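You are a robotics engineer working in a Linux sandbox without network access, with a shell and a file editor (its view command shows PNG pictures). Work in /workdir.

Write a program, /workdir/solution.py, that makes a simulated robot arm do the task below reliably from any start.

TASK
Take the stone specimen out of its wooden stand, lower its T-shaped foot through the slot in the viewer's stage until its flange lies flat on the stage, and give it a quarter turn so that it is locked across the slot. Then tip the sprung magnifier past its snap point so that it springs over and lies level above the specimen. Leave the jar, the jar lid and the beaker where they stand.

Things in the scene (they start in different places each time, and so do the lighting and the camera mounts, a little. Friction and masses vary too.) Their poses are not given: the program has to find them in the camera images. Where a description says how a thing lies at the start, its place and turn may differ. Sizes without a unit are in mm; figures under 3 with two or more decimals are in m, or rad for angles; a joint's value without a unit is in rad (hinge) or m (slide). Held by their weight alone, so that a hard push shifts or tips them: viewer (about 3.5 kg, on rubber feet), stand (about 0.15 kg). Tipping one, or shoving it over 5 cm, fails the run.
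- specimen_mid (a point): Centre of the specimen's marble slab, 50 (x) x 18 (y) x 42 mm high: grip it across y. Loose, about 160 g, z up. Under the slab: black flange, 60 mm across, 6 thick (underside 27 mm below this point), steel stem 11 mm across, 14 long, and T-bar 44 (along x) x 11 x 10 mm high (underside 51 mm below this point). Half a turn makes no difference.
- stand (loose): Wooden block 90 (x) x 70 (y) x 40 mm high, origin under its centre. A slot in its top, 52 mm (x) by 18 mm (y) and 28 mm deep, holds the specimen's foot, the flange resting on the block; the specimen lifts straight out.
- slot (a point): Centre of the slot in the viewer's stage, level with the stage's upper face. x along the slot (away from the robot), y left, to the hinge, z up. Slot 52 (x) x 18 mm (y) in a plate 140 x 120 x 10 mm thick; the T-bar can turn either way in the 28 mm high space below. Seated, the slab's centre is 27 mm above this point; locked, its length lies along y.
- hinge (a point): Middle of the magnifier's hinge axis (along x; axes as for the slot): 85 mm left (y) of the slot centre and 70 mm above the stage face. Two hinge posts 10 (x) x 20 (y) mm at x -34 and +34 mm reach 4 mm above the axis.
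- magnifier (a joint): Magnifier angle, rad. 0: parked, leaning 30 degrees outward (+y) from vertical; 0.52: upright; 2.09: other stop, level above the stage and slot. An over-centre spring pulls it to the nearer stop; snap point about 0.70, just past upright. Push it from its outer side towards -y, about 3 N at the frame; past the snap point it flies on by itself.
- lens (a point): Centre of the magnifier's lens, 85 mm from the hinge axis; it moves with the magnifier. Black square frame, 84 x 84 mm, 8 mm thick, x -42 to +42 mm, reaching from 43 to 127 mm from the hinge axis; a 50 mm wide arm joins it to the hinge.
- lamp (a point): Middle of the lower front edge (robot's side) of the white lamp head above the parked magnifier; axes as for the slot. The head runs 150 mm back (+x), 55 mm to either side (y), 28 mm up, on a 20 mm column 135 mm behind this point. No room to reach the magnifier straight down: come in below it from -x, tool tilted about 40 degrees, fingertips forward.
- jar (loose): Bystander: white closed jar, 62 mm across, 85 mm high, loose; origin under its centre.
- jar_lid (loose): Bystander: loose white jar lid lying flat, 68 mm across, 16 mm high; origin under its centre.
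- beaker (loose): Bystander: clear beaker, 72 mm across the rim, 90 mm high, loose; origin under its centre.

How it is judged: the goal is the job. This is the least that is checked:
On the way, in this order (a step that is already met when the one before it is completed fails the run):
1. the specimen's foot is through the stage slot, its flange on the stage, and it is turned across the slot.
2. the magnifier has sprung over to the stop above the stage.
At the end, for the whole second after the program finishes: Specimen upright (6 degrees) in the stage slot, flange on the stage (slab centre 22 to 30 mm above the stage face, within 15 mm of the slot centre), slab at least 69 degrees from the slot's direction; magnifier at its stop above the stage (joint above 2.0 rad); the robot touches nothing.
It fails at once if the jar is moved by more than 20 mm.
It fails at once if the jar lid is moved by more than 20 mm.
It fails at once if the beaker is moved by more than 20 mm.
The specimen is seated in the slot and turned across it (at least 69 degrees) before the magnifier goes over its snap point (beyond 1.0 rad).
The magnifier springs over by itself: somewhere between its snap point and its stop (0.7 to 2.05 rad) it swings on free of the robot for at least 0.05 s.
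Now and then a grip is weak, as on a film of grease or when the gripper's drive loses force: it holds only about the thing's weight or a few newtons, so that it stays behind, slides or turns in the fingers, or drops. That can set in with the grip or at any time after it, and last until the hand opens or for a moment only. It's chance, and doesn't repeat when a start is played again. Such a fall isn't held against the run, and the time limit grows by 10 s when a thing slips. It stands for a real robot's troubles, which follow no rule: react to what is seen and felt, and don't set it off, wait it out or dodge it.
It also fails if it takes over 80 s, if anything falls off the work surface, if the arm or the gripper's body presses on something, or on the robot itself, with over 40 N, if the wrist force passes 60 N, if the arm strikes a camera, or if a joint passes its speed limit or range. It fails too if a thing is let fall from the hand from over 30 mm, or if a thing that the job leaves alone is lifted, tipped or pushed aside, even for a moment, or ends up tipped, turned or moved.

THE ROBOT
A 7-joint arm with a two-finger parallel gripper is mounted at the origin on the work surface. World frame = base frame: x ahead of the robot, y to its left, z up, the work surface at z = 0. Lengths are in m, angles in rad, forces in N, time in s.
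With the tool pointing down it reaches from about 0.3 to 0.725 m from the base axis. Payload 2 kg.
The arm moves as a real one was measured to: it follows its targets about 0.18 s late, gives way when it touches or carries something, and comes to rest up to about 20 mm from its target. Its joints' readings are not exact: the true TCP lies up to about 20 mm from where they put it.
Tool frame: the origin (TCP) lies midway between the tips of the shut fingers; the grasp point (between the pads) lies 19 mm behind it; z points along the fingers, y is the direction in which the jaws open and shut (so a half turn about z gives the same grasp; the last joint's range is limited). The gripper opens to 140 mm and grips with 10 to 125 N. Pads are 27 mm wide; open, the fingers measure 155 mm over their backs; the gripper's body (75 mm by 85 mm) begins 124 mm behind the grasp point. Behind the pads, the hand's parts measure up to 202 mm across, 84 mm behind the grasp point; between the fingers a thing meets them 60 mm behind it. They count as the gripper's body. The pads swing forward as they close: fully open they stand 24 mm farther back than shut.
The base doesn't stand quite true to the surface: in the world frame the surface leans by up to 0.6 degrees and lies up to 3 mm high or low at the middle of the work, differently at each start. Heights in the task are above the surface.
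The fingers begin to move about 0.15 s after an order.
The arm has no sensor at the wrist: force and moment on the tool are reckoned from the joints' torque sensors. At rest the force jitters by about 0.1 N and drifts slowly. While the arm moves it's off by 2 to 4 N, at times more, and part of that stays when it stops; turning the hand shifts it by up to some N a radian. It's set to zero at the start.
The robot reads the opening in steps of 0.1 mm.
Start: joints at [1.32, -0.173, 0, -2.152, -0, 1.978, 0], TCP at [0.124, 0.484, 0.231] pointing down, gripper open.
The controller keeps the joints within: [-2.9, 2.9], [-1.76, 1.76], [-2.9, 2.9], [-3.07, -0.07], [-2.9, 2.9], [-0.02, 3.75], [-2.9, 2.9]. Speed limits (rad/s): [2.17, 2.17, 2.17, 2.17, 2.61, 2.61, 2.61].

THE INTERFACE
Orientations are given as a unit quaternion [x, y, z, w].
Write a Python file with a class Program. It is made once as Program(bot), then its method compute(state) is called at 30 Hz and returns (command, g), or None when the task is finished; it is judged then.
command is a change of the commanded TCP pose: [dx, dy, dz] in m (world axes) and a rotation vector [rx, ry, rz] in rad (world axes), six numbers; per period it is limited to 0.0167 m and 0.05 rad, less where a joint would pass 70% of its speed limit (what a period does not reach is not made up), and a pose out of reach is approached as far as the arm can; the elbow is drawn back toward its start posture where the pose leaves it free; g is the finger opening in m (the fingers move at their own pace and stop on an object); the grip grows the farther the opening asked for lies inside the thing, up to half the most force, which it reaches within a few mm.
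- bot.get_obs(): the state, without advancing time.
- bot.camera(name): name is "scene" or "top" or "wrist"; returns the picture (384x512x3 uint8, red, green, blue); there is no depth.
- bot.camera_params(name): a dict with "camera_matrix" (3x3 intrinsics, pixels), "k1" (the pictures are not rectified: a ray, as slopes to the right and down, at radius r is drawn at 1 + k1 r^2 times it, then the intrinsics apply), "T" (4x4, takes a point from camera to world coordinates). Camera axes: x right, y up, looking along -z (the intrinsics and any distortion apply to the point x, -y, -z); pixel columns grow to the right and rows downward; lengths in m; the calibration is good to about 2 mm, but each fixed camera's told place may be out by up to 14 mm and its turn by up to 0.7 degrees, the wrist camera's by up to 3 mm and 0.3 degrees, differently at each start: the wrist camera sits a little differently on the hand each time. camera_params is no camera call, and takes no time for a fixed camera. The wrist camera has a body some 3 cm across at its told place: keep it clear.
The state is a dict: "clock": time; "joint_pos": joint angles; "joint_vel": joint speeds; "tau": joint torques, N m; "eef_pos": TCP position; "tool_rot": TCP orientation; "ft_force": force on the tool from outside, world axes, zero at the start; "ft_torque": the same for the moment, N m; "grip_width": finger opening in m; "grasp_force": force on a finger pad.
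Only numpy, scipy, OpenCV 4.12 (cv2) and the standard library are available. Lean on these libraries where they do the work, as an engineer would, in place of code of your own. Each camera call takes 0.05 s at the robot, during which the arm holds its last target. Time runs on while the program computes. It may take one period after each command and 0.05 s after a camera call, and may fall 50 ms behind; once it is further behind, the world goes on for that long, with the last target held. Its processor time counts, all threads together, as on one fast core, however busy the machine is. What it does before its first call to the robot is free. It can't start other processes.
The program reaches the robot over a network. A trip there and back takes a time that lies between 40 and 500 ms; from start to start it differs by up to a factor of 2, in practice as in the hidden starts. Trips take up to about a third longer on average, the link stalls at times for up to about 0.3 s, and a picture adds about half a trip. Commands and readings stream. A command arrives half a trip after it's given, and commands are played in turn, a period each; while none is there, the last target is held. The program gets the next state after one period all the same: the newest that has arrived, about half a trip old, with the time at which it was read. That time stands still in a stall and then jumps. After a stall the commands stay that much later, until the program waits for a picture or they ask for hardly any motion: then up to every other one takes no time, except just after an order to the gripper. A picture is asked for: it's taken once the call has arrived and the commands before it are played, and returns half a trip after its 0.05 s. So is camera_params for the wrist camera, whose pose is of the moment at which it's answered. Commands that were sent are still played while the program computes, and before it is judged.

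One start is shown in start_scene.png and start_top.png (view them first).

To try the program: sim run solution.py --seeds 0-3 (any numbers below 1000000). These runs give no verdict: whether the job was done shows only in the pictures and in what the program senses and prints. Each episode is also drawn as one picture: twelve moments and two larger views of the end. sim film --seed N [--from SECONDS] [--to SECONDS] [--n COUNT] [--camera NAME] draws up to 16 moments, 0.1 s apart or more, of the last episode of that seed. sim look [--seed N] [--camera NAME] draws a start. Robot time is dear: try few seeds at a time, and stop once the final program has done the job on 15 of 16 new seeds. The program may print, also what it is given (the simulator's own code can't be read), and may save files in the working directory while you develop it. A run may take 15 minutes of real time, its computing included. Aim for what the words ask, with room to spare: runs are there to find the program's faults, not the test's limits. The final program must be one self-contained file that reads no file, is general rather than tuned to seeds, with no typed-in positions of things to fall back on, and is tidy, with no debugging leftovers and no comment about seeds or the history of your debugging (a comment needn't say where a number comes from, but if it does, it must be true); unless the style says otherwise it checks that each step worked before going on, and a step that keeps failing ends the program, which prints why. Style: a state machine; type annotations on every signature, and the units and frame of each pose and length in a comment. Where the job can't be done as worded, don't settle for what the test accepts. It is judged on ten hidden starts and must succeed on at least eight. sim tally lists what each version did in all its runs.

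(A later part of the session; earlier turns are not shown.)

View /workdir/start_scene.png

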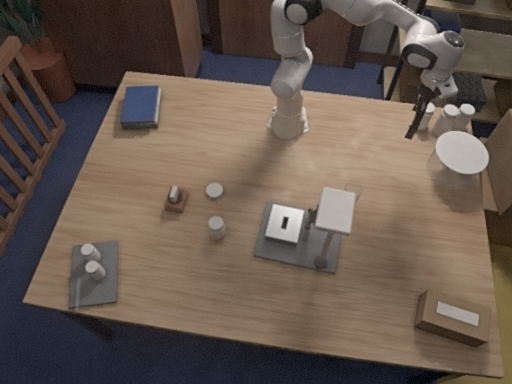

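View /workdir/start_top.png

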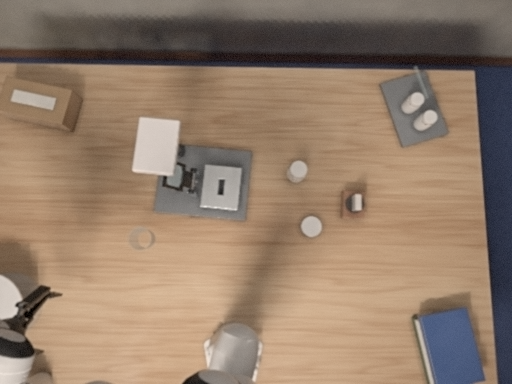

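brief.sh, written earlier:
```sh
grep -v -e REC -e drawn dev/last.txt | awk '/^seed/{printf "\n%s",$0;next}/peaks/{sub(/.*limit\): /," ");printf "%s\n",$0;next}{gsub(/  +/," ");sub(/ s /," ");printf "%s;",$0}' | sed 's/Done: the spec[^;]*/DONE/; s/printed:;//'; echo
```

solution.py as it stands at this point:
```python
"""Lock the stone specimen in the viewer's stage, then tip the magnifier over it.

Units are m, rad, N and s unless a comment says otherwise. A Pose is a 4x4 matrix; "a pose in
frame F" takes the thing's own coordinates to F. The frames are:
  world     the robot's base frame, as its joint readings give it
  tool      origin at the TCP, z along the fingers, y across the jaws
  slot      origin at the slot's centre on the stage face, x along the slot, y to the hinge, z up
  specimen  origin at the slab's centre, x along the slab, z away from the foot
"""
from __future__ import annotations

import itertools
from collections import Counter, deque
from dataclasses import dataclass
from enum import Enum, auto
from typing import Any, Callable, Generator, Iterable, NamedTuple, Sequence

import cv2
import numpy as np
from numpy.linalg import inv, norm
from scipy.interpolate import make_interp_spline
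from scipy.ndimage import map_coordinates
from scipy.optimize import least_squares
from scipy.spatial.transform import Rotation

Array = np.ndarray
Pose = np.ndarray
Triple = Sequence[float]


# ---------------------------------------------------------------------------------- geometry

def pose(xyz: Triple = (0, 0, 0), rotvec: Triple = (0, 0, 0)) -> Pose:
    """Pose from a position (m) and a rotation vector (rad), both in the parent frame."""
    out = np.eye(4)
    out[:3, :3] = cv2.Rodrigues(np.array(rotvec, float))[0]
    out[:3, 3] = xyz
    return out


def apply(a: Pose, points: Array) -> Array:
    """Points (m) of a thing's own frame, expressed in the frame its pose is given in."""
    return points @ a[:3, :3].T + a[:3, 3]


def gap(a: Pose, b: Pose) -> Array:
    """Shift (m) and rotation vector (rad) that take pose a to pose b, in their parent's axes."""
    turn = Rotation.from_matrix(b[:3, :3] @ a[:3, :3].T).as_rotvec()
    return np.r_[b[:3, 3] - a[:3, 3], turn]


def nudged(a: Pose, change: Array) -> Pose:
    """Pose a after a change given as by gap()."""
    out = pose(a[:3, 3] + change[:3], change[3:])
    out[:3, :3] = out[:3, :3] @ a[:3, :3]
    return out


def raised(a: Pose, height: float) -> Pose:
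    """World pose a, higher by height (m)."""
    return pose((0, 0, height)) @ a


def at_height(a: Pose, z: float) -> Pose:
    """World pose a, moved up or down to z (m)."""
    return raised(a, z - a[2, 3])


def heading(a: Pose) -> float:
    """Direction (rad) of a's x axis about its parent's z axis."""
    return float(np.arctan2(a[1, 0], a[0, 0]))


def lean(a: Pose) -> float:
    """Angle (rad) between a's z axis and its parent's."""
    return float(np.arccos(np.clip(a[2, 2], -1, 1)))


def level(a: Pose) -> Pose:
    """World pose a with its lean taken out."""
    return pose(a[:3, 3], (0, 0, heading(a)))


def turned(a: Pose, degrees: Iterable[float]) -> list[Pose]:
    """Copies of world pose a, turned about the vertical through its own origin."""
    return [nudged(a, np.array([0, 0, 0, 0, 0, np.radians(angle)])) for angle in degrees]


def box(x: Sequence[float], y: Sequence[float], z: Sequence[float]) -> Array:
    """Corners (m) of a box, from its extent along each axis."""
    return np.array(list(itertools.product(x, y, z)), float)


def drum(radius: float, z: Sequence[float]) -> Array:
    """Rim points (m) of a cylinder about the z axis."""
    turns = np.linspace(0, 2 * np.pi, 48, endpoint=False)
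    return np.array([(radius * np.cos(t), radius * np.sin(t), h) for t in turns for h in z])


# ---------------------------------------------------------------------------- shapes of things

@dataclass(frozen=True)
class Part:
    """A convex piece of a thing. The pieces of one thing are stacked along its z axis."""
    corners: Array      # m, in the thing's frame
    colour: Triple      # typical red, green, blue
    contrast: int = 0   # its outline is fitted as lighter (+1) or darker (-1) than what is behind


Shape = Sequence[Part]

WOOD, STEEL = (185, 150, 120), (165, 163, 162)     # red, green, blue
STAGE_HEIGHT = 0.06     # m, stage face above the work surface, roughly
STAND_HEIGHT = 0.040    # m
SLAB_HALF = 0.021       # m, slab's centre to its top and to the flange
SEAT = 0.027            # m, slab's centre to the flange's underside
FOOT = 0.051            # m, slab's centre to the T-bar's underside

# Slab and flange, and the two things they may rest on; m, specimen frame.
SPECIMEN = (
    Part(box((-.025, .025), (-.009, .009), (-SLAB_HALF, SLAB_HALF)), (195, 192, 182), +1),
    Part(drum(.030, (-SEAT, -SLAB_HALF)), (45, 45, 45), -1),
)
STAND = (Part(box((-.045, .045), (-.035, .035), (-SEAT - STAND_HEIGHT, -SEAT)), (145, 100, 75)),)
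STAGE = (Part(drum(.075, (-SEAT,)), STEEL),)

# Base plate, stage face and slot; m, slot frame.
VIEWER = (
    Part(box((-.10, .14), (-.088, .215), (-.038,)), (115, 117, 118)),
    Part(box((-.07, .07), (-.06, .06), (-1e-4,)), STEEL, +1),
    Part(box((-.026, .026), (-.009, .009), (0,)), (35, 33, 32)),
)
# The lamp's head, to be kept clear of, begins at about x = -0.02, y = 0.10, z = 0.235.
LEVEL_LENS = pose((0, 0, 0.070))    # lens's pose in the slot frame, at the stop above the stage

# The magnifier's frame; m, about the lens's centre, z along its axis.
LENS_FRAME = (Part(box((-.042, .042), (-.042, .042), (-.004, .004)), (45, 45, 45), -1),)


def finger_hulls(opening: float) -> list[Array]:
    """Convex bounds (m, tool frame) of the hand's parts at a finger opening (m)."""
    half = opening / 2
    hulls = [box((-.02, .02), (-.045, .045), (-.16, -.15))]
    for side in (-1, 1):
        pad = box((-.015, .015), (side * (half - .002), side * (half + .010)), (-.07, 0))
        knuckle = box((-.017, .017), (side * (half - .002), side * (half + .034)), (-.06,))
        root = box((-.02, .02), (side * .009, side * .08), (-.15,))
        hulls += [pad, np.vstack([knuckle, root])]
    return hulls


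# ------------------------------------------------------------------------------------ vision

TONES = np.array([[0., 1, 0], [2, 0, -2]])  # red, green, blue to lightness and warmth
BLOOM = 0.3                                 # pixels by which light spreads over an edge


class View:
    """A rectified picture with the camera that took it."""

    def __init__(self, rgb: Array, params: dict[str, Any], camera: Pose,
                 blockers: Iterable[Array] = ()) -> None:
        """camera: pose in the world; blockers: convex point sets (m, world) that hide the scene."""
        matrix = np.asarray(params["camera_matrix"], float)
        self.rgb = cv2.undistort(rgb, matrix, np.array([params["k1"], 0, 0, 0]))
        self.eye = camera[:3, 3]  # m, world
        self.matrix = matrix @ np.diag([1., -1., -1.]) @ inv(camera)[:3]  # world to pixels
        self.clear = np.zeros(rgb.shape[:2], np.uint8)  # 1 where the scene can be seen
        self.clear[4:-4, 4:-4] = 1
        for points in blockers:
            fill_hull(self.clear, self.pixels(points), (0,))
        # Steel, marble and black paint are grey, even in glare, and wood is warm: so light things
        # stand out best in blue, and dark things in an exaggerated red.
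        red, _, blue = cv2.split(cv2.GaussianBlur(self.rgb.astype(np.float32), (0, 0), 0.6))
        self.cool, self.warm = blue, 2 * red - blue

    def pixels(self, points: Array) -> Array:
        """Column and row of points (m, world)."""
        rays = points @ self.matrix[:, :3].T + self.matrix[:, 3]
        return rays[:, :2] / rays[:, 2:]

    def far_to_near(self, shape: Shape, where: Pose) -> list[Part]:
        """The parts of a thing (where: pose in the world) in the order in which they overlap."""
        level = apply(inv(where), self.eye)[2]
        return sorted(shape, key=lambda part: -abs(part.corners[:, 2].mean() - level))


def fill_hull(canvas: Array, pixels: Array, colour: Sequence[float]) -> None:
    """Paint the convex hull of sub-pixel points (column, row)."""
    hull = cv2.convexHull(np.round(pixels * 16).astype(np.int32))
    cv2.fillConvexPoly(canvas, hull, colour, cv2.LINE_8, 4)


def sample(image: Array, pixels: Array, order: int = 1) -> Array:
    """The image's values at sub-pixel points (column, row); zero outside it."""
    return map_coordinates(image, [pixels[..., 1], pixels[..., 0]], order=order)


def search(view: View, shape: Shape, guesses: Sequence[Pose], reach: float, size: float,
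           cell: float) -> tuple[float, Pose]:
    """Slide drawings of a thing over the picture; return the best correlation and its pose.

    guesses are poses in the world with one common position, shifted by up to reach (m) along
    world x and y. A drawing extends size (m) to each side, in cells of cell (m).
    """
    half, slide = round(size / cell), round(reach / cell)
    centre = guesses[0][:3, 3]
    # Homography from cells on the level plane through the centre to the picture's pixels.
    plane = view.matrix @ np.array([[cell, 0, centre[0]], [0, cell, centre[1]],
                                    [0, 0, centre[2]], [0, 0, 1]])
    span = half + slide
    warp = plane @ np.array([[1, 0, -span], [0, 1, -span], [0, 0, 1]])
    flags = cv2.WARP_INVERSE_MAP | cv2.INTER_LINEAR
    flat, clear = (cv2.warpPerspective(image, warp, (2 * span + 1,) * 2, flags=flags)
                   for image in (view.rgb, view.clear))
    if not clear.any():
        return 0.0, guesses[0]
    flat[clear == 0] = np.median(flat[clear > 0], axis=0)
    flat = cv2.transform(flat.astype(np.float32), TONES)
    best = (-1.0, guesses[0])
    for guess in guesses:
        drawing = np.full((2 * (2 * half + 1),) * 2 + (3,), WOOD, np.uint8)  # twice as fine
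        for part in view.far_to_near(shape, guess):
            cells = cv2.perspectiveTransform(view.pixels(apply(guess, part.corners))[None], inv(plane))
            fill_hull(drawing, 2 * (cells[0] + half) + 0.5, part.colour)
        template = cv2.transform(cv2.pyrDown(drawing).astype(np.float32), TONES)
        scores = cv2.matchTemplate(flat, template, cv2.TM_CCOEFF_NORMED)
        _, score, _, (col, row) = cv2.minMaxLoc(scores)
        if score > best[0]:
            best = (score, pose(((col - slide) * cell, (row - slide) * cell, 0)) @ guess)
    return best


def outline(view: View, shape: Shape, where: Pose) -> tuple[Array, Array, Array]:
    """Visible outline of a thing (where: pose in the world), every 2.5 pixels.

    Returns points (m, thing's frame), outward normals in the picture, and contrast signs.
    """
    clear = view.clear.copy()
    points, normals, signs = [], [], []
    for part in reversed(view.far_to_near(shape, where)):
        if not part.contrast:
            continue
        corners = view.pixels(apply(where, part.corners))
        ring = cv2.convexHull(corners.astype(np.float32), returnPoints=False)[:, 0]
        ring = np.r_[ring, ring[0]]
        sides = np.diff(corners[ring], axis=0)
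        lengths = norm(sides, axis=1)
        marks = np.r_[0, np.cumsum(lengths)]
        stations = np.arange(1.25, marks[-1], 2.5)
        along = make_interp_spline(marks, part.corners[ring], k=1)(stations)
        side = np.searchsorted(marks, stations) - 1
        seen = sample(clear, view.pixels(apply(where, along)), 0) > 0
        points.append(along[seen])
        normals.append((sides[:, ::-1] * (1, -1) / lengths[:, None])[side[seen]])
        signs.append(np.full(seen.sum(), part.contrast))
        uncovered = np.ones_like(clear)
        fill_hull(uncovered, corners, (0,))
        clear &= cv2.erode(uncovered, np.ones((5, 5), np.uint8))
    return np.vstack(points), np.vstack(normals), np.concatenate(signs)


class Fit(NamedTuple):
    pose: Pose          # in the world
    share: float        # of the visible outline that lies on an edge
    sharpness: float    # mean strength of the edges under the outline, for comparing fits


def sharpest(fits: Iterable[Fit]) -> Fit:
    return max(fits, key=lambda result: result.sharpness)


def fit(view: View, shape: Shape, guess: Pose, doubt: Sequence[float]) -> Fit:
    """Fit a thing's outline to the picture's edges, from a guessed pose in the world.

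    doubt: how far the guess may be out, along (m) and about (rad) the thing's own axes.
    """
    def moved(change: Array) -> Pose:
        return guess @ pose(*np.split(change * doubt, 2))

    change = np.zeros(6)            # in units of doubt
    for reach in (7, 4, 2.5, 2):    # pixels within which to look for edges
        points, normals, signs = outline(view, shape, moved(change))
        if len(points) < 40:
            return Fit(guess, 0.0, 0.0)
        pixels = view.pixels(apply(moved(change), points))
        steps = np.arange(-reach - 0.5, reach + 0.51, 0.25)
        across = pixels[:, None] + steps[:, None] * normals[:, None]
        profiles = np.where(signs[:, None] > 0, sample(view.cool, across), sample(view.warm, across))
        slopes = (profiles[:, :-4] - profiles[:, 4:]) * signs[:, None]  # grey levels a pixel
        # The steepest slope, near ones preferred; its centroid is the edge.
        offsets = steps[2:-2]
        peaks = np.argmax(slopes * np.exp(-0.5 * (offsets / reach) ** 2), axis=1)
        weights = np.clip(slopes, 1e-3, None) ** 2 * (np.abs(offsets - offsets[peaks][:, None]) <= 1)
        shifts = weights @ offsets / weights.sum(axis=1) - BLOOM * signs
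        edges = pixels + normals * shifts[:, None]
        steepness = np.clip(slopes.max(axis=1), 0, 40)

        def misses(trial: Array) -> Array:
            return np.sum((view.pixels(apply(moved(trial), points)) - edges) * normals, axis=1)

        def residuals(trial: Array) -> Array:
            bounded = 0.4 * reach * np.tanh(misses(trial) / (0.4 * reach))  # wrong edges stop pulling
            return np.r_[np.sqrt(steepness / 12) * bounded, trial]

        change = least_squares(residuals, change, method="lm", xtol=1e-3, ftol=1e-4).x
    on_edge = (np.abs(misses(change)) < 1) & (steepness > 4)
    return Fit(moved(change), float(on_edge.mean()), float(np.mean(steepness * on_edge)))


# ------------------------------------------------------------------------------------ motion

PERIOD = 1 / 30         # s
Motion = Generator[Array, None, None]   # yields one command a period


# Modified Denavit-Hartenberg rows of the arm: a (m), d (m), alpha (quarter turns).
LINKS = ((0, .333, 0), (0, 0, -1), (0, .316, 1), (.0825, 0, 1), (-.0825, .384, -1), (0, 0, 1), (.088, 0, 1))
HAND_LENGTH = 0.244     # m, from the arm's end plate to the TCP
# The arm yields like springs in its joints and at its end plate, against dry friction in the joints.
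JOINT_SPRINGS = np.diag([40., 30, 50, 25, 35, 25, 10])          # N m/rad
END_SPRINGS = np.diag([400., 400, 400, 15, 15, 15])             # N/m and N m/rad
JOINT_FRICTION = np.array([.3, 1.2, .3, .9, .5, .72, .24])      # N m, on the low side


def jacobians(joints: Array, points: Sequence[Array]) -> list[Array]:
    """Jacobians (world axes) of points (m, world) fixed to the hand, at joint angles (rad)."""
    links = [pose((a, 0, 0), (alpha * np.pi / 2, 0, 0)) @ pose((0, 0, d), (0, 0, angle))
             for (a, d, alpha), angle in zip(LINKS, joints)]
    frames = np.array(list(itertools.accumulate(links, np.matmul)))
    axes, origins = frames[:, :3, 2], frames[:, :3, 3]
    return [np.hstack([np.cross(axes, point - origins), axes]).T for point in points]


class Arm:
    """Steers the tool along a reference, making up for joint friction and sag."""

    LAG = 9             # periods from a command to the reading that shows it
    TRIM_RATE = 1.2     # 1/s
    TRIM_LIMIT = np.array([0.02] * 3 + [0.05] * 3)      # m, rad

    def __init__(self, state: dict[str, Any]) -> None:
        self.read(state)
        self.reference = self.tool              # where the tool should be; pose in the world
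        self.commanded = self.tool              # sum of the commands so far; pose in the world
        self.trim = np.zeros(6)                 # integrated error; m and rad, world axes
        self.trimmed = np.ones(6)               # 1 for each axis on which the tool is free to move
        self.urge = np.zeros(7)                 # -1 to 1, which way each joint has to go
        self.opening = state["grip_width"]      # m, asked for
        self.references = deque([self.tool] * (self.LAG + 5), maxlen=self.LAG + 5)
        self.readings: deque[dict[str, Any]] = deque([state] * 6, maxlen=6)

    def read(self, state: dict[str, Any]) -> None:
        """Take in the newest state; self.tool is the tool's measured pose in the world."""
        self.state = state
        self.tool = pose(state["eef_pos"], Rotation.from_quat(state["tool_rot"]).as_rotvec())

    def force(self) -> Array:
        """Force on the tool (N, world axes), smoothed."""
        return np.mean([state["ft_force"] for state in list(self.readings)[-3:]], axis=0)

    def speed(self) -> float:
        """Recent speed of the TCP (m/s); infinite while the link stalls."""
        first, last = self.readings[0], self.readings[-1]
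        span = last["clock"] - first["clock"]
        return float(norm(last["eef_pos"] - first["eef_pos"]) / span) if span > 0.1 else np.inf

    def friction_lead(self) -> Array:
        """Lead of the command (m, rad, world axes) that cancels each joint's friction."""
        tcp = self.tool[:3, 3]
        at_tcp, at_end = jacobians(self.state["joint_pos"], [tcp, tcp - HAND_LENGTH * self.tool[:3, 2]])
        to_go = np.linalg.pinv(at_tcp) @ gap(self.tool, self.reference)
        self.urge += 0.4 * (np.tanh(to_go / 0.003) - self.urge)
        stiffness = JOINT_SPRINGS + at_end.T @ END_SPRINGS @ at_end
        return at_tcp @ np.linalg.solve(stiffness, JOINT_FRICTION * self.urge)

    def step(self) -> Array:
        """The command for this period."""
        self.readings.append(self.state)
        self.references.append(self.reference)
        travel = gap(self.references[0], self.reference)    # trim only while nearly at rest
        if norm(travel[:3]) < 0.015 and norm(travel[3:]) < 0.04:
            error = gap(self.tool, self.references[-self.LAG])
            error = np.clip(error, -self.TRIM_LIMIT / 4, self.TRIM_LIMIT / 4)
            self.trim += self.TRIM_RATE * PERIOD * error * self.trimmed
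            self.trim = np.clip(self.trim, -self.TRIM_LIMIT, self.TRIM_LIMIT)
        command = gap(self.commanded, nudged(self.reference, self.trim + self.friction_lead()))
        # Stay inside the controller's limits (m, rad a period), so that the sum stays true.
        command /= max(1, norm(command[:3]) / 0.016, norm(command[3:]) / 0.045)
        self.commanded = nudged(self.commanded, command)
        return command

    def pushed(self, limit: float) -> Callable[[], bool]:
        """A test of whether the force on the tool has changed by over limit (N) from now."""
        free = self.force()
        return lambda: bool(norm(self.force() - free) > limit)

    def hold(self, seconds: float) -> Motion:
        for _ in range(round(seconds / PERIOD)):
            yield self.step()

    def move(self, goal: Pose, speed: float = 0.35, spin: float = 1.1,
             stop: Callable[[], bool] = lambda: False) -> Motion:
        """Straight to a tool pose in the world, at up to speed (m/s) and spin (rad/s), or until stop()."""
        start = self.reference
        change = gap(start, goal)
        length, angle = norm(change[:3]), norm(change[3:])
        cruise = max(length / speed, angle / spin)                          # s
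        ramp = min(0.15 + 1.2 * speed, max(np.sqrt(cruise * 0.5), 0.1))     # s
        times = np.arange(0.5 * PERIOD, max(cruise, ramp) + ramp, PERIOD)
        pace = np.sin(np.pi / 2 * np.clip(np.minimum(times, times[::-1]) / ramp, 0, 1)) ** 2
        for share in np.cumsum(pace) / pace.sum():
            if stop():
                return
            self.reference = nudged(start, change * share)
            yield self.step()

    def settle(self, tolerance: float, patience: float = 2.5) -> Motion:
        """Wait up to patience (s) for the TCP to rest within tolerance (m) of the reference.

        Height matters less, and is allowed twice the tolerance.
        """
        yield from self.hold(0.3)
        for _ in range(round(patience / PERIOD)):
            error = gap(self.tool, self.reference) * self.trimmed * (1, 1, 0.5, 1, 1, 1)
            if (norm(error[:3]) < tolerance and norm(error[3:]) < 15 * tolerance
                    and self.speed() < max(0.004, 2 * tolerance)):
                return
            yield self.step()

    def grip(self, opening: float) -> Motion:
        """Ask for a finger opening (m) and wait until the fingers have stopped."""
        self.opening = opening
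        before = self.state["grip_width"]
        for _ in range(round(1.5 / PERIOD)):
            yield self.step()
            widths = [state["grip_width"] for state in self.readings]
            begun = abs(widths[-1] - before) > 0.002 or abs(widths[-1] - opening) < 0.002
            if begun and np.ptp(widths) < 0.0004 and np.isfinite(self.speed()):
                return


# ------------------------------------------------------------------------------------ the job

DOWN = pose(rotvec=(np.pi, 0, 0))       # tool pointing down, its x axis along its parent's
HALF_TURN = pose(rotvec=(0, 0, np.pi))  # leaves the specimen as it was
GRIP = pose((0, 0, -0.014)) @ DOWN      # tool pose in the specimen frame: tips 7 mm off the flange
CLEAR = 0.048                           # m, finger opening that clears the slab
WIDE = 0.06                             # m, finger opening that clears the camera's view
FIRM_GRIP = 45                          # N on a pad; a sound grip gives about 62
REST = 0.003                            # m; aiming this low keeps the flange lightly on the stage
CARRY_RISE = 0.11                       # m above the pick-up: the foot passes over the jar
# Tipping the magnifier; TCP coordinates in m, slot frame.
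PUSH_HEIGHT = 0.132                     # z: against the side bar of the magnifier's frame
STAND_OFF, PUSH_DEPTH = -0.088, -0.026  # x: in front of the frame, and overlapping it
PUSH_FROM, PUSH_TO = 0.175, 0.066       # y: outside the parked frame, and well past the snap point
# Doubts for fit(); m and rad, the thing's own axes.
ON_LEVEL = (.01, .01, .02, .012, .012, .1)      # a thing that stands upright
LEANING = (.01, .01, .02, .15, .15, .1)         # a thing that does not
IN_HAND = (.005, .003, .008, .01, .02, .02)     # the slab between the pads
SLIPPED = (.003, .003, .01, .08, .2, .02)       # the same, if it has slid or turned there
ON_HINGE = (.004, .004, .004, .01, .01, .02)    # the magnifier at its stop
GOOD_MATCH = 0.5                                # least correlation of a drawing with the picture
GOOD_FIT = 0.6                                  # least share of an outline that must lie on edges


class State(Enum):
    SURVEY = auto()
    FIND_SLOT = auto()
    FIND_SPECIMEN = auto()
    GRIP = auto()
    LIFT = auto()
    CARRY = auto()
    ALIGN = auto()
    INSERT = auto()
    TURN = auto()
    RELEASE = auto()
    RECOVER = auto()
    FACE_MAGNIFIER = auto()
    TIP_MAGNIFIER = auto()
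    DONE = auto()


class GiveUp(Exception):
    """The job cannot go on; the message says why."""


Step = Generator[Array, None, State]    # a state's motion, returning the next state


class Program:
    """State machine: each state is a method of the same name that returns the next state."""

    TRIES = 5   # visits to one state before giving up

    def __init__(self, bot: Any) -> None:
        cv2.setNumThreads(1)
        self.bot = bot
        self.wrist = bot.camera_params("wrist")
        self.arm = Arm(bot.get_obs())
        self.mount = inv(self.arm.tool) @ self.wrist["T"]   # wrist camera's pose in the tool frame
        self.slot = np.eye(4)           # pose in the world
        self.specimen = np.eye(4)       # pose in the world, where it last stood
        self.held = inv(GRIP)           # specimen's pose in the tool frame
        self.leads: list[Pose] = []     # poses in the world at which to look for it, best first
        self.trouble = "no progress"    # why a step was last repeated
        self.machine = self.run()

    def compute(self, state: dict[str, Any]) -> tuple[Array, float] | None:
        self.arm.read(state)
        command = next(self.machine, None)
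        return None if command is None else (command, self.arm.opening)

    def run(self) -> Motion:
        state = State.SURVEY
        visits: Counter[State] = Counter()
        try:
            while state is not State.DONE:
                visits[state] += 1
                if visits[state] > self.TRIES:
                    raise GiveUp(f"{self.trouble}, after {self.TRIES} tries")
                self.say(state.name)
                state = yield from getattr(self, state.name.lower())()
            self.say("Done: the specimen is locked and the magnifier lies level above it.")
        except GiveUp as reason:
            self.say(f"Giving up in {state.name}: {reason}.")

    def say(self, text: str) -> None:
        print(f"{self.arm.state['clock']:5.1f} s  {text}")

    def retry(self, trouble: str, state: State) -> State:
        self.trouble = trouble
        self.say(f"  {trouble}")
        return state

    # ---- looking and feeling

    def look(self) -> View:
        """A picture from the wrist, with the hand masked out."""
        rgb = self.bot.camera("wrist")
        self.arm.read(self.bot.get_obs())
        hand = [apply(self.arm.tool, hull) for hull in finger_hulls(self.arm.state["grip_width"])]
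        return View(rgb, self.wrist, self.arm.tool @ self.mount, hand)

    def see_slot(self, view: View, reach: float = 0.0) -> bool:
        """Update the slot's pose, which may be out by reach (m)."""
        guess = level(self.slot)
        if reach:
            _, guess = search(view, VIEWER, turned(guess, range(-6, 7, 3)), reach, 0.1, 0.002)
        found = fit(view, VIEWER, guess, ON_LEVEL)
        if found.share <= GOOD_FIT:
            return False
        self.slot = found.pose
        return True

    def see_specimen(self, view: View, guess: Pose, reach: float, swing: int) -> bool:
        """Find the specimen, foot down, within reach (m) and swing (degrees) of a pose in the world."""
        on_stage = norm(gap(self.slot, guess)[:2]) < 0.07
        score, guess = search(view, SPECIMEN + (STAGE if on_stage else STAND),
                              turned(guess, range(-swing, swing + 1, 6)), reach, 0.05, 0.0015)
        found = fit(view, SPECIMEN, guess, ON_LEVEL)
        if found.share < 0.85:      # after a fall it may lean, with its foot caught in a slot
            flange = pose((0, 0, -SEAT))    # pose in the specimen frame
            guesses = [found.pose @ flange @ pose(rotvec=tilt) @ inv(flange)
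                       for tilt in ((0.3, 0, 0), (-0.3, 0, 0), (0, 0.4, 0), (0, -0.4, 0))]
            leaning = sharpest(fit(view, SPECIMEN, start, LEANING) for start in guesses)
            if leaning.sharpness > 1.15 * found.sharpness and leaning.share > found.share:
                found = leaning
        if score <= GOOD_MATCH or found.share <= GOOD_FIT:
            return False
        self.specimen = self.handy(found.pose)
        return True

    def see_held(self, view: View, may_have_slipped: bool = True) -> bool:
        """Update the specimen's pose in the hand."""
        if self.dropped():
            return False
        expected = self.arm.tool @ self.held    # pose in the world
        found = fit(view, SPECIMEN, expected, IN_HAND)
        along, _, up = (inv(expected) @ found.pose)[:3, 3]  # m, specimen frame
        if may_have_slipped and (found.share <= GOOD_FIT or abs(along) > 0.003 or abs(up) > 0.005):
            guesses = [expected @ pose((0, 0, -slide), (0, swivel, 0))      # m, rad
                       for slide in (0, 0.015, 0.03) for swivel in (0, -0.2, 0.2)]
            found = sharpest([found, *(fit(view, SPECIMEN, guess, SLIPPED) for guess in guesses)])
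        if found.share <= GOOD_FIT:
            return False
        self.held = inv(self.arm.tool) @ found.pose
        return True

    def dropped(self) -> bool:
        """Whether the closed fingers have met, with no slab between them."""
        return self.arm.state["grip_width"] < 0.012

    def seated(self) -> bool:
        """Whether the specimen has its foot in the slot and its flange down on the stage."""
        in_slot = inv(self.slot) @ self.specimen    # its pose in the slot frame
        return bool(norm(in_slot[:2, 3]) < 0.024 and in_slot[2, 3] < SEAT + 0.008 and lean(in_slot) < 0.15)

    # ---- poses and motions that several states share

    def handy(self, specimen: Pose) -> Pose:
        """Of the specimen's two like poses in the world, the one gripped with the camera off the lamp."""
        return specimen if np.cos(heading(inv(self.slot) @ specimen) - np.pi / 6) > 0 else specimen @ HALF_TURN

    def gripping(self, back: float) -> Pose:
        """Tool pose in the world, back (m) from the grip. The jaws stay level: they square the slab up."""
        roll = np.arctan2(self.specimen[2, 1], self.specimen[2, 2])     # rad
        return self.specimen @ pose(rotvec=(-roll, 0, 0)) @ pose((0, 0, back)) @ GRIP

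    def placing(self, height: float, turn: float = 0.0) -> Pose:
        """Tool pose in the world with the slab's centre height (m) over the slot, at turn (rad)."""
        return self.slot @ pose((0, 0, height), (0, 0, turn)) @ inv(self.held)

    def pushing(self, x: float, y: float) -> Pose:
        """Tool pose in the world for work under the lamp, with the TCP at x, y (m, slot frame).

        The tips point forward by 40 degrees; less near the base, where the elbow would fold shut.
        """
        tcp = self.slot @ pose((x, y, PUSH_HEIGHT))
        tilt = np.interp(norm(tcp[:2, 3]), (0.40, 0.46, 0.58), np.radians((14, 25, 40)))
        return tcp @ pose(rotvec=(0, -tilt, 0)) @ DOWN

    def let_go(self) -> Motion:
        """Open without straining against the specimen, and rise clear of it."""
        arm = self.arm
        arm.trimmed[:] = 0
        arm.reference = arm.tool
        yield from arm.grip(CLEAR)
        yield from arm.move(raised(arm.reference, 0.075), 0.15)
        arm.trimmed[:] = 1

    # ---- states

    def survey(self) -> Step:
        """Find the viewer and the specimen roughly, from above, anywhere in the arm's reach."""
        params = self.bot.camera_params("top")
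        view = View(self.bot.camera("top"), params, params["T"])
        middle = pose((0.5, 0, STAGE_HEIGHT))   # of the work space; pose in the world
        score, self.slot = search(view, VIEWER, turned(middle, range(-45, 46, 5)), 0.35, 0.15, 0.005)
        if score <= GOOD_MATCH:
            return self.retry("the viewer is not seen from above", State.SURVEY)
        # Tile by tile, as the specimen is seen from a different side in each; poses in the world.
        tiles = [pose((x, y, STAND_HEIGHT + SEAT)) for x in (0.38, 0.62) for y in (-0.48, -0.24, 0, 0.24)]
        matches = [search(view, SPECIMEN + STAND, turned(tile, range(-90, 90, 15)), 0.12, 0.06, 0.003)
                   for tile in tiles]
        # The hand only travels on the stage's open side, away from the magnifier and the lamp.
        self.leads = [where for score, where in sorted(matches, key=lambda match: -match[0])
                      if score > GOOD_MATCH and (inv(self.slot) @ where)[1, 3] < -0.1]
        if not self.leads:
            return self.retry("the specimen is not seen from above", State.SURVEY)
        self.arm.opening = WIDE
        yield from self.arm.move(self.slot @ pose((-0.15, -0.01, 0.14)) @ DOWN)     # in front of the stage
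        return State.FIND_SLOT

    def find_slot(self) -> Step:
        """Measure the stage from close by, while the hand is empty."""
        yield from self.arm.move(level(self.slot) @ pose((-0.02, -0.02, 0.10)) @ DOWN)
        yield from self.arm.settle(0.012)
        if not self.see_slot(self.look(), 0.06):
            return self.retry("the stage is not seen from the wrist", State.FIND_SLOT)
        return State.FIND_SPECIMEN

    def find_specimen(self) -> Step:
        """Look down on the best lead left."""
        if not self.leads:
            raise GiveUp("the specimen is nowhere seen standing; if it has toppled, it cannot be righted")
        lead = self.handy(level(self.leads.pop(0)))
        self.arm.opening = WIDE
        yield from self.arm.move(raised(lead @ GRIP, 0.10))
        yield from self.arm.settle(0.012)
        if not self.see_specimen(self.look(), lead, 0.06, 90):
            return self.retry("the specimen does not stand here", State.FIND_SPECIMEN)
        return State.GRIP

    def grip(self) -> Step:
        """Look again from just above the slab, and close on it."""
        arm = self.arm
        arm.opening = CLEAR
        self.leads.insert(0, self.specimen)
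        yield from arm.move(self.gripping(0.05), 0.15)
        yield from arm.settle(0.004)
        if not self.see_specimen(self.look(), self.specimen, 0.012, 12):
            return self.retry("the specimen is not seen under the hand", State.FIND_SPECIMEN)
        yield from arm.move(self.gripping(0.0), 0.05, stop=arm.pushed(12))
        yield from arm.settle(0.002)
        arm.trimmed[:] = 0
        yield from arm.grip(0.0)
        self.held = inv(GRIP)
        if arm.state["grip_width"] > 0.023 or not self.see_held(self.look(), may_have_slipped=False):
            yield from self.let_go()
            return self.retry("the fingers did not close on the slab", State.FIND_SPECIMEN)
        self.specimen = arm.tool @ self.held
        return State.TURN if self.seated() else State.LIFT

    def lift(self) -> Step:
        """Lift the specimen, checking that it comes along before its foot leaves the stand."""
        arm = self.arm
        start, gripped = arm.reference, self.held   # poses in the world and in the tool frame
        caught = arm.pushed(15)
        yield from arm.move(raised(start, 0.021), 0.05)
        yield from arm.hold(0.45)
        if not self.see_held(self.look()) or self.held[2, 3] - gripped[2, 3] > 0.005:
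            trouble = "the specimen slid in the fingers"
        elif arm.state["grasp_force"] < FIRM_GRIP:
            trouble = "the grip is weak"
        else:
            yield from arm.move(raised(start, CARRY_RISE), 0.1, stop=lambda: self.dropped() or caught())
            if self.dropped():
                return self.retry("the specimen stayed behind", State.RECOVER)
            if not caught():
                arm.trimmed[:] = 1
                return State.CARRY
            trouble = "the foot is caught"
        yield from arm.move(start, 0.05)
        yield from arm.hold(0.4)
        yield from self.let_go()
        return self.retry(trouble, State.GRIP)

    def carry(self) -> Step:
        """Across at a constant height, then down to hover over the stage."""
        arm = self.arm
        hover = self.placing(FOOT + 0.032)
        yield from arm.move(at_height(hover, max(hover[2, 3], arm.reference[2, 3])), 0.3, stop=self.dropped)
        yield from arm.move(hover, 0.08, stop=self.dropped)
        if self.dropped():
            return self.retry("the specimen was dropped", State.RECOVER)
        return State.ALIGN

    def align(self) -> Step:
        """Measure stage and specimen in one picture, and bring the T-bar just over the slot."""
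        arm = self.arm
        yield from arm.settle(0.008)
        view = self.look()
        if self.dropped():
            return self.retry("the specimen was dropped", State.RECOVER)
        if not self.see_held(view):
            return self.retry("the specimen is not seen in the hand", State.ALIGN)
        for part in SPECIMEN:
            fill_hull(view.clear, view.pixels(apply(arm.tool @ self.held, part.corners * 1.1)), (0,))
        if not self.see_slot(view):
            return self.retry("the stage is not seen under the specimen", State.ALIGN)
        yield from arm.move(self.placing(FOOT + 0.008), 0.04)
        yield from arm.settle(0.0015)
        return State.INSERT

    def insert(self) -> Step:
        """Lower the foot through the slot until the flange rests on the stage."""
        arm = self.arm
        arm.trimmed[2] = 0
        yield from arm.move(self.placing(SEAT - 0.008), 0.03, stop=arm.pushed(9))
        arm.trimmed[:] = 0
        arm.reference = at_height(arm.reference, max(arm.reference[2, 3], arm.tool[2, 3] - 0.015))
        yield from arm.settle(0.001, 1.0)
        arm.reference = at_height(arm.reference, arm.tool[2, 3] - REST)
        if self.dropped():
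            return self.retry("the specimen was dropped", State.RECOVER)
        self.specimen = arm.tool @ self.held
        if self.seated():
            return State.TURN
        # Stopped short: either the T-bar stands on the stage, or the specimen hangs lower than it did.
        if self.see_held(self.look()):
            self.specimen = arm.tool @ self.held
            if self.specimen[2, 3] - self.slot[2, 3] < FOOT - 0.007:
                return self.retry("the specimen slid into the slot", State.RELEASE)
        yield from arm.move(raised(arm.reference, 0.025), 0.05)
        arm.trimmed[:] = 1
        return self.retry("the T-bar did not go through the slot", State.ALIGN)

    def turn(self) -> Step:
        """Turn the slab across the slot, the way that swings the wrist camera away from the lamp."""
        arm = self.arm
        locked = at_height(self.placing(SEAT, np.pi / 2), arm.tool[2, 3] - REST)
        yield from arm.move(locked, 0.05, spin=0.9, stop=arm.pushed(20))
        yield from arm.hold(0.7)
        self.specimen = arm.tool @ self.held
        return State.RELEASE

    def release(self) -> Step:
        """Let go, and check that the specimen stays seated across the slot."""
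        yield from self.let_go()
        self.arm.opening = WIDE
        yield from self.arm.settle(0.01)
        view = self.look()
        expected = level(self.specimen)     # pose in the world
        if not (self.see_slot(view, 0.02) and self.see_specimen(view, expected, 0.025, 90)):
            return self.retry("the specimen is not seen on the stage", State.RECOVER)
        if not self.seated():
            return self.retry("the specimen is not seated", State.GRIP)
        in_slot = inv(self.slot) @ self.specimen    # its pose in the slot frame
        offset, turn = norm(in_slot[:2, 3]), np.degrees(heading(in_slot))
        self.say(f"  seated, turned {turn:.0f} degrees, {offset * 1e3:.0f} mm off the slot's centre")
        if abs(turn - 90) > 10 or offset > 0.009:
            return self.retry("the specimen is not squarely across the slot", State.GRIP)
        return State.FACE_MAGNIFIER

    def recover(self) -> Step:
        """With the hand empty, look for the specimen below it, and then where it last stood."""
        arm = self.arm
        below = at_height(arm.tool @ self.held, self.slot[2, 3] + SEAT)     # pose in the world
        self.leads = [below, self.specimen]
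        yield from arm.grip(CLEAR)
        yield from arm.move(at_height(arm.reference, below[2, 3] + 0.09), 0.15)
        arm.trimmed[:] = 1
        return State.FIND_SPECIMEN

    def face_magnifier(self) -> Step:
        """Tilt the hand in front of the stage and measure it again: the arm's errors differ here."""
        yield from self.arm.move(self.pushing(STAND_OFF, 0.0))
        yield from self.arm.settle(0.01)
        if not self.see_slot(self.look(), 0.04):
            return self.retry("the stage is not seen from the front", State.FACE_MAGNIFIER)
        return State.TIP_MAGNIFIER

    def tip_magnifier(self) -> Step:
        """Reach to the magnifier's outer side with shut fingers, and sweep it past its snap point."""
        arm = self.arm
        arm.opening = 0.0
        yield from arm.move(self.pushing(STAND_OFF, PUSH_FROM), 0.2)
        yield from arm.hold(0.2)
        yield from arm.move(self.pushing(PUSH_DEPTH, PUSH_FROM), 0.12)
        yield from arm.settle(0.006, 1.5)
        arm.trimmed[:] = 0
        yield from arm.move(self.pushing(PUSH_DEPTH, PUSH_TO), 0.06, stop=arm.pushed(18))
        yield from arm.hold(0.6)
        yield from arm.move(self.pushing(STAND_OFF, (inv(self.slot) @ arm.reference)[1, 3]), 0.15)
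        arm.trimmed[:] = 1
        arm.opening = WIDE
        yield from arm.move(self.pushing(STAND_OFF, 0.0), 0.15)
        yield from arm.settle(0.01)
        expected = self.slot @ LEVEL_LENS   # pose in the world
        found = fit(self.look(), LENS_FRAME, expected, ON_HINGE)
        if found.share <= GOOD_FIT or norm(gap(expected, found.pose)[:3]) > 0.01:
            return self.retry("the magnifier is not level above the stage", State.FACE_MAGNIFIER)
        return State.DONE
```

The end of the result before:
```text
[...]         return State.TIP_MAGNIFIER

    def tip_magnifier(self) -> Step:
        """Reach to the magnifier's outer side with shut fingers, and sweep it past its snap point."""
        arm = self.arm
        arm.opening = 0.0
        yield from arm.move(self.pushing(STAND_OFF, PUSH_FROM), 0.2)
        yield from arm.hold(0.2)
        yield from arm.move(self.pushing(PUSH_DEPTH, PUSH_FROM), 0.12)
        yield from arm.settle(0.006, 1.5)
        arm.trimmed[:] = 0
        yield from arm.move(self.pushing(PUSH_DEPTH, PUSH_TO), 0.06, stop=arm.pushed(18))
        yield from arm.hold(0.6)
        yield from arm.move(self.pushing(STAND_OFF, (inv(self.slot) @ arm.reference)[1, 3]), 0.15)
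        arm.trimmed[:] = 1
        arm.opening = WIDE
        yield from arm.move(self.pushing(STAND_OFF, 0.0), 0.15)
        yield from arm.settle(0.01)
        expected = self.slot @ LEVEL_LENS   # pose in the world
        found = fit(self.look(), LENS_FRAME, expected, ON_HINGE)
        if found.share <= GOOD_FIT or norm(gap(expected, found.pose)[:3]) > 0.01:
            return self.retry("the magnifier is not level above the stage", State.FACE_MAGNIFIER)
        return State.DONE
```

```bash
cd /workdir; python3 - <<'E'
s=open('dev/job.py').read()
s=s.replace("self.specimen = self.handy(found.pose)","self.specimen = found.pose")
s=s.replace("        self.leads.insert(0, self.specimen)\n","        self.specimen = self.handy(self.specimen)\n        self.leads.insert(0, self.specimen)\n")
s=s.replace("np.degrees(heading(in_slot))\n","np.degrees(heading(in_slot)) % 180\n")
s=s.replace('''        if found.share <= GOOD_FIT:
            return False
        self.held =''','''        if found.share <= FAIR_FIT:
            return False
        self.held =''')
s=s.replace("must lie on edges\n","must lie on edges\nFAIR_FIT = 0.5                                  # the same, for a thing that is felt in the hand\n")
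s=s.replace('''        return specimen if np.cos(heading(inv(self.slot) @ specimen) - np.pi / 6) > 0 else specimen @ HALF_TURN
''','''        turn = np.degrees(heading(inv(self.slot) @ specimen))
        return specimen if -60 < turn <= 120 else specimen @ HALF_TURN
''')
s=s.replace("        return self.slot @ pose((0, 0, height)","        return self.slot @ pose((0, 0, height)")
s=s.replace("        hover = self.placing(FOOT + 0.032)\n","        hover = self.placing(FOOT + 0.032)  # tool pose in the world\n")
s=s.replace("arm.tool[2, 3] - REST)\n        yield from arm.move(locked","arm.tool[2, 3] - REST)    # pose in the world\n        yield from arm.move(locked")
s=s.replace("        tcp = self.slot @ pose((x, y, PUSH_HEIGHT))\n","        tcp = self.slot @ pose((x, y, PUSH_HEIGHT))     # pose in the world; its reach (m) sets the tilt\n")
s=s.replace("        lead = self.handy(level(self.leads.pop(0)))\n","        lead = self.handy(level(self.leads.pop(0)))     # pose in the world\n")
s=s.replace('''    """State machine: each state is a method of the same name that returns the next state."""
''','''    """State machine: each state is a method of the same name that returns the next state.

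    Bare numbers in the states are m in poses, heights, tolerances and openings, m/s as a move's
    speed, N in pushed() and s in hold(). Every goal of a move is a tool pose in the world.
    """
''')
open('dev/job.py','w').write(s)
s=open('dev/vision.py').read()
s=s.replace('''        level = apply(inv(where), self.eye)[2]
        return sorted(shape, key=lambda part: -abs(part.corners[:, 2].mean() - level))''','''        eye_z = apply(inv(where), self.eye)[2]  # m, thing's frame
        return sorted(shape, key=lambda part: -abs(part.corners[:, 2].mean() - eye_z))''')
s=s.replace("begins at about x = -0.02, y = 0.10, z = 0.235.","begins at about x -0.02, y 0.10, z 0.235 (m, slot frame).")
open('dev/vision.py','w').write(s)
s=open('dev/motion.py').read()
s=s.replace("# N m, on the low side","# N m, as much as is made up for")
open('dev/motion.py','w').write(s)
E
cat dev/vision.py dev/motion.py dev/job.py > solution.py; md5sum solution.py; sim run solution.py --seeds 100-107 > dev/last.txt 2>&1; cp dev/last.txt dev/final1.txt; sed -i 's/grep -v -e REC/grep -v -e "REC \/"/' dev/brief.sh; sh dev/brief.sh; grep drawn dev/last.txt
```

```text
66247cde2c72d9bbe3c1dff0169c81c6  solution.py

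seed 100: ran (36.32 s, 0.45 s of it while the program computed) {'wrist_N': 7.9, 'joint_speed': 0.63}
  0.1 SURVEY; 2.7 FIND_SLOT; 4.5 FIND_SPECIMEN; 6.3 GRIP; 10.9 LIFT; 13.4 CARRY; 15.5 ALIGN; 17.9 INSERT; 19.7 TURN; 22.3 RELEASE; 24.5 seated, turned 89 degrees, 3 mm off the slot's centre; 24.5 FACE_MAGNIFIER; 27.4 TIP_MAGNIFIER; 35.0 DONE;
seed 101: ran (38.48 s, 0.37 s of it while the program computed) {'wrist_N': 7.79, 'joint_speed': 0.47}
  0.1 SURVEY; 2.7 FIND_SLOT; 4.4 FIND_SPECIMEN; 7.0 GRIP; 12.1 LIFT; 14.6 CARRY; 17.4 ALIGN; 19.5 INSERT; 21.4 TURN; 24.0 RELEASE; 26.2 seated, turned 91 degrees, 3 mm off the slot's centre; 26.2 FACE_MAGNIFIER; 29.1 TIP_MAGNIFIER; 37.1 DONE;
seed 102: ran (38.69 s, 0.36 s of it while the program computed) {'wrist_N': 5.64, 'joint_speed': 0.49}
  0.1 SURVEY; 2.5 FIND_SLOT; 4.1 FIND_SPECIMEN; 7.2 GRIP; 12.3 LIFT; 14.8 CARRY; 17.5 ALIGN; 19.8 INSERT; 21.7 TURN; 24.3 RELEASE; 26.8 seated, turned 90 degrees, 3 mm off the slot's centre; 26.8 FACE_MAGNIFIER; 29.7 TIP_MAGNIFIER; 37.3 DONE;
seed 103: ran (37.56 s, 0.36 s of it while the program computed) {'wrist_N': 6.44, 'joint_speed': 0.48}
  0.0 SURVEY; 2.8 FIND_SLOT; 4.7 FIND_SPECIMEN; 6.9 GRIP; 11.7 LIFT; 14.1 CARRY; 16.3 ALIGN; 18.7 INSERT; 20.7 TURN; 23.4 RELEASE; 26.0 seated, turned 91 degrees, 2 mm off the slot's centre; 26.0 FACE_MAGNIFIER; 28.7 TIP_MAGNIFIER; 36.2 DONE;
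seed 104: ran (36.05 s, 0.33 s of it while the program computed) {'wrist_N': 5.88, 'joint_speed': 0.52}
  0.1 SURVEY; 2.4 FIND_SLOT; 4.0 FIND_SPECIMEN; 5.8 GRIP; 10.3 LIFT; 12.8 CARRY; 15.1 ALIGN; 17.4 INSERT; 19.2 TURN; 21.9 RELEASE; 24.3 seated, turned 92 degrees, 3 mm off the slot's centre; 24.3 FACE_MAGNIFIER; 27.2 TIP_MAGNIFIER; 34.7 DONE;
seed 105: ran (37.67 s, 0.34 s of it while the program computed) {'wrist_N': 7.47, 'joint_speed': 0.53}
  0.1 SURVEY; 2.4 FIND_SLOT; 4.0 FIND_SPECIMEN; 6.5 GRIP; 11.0 LIFT; 13.9 CARRY; 16.7 ALIGN; 18.7 INSERT; 20.6 TURN; 23.2 RELEASE; 25.8 seated, turned 90 degrees, 3 mm off the slot's centre; 25.8 FACE_MAGNIFIER; 28.7 TIP_MAGNIFIER; 36.3 DONE;
seed 106: ran (37.72 s, 0.72 s of it while the program computed) {'wrist_N': 6.35, 'joint_speed': 0.46}
  0.1 SURVEY; 2.8 FIND_SLOT; 4.8 FIND_SPECIMEN; 6.6 GRIP; 10.7 LIFT; 13.4 CARRY; 15.7 ALIGN; 18.3 INSERT; 20.3 TURN; 22.9 RELEASE; 25.5 seated, turned 89 degrees, 4 mm off the slot's centre; 25.5 FACE_MAGNIFIER; 28.5 TIP_MAGNIFIER; 36.4 DONE;
seed 107: ran (37.29 s, 0.33 s of it while the program computed) {'wrist_N': 7.19, 'joint_speed': 0.44}
  0.1 SURVEY; 2.6 FIND_SLOT; 4.5 FIND_SPECIMEN; 6.7 GRIP; 10.9 LIFT; 13.4 CARRY; 16.2 ALIGN; 18.3 INSERT; 20.1 TURN; 22.8 RELEASE; 25.5 seated, turned 90 degrees, 3 mm off the slot's centre; 25.5 FACE_MAGNIFIER; 28.3 TIP_MAGNIFIER; 35.9 DONE;8 run;
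seed 100 drawn, picture: /workdir/pics/film_34_100.png
seed 101 drawn, picture: /workdir/pics/film_34_101.png
seed 102 drawn, picture: /workdir/pics/film_34_102.png
seed 103 drawn, picture: /workdir/pics/film_34_103.png
seed 104 drawn, picture: /workdir/pics/film_34_104.png
seed 105 drawn, picture: /workdir/pics/film_34_105.png
seed 106 drawn, picture: /workdir/pics/film_34_106.png
seed 107 drawn, picture: /workdir/pics/film_34_107.png
```

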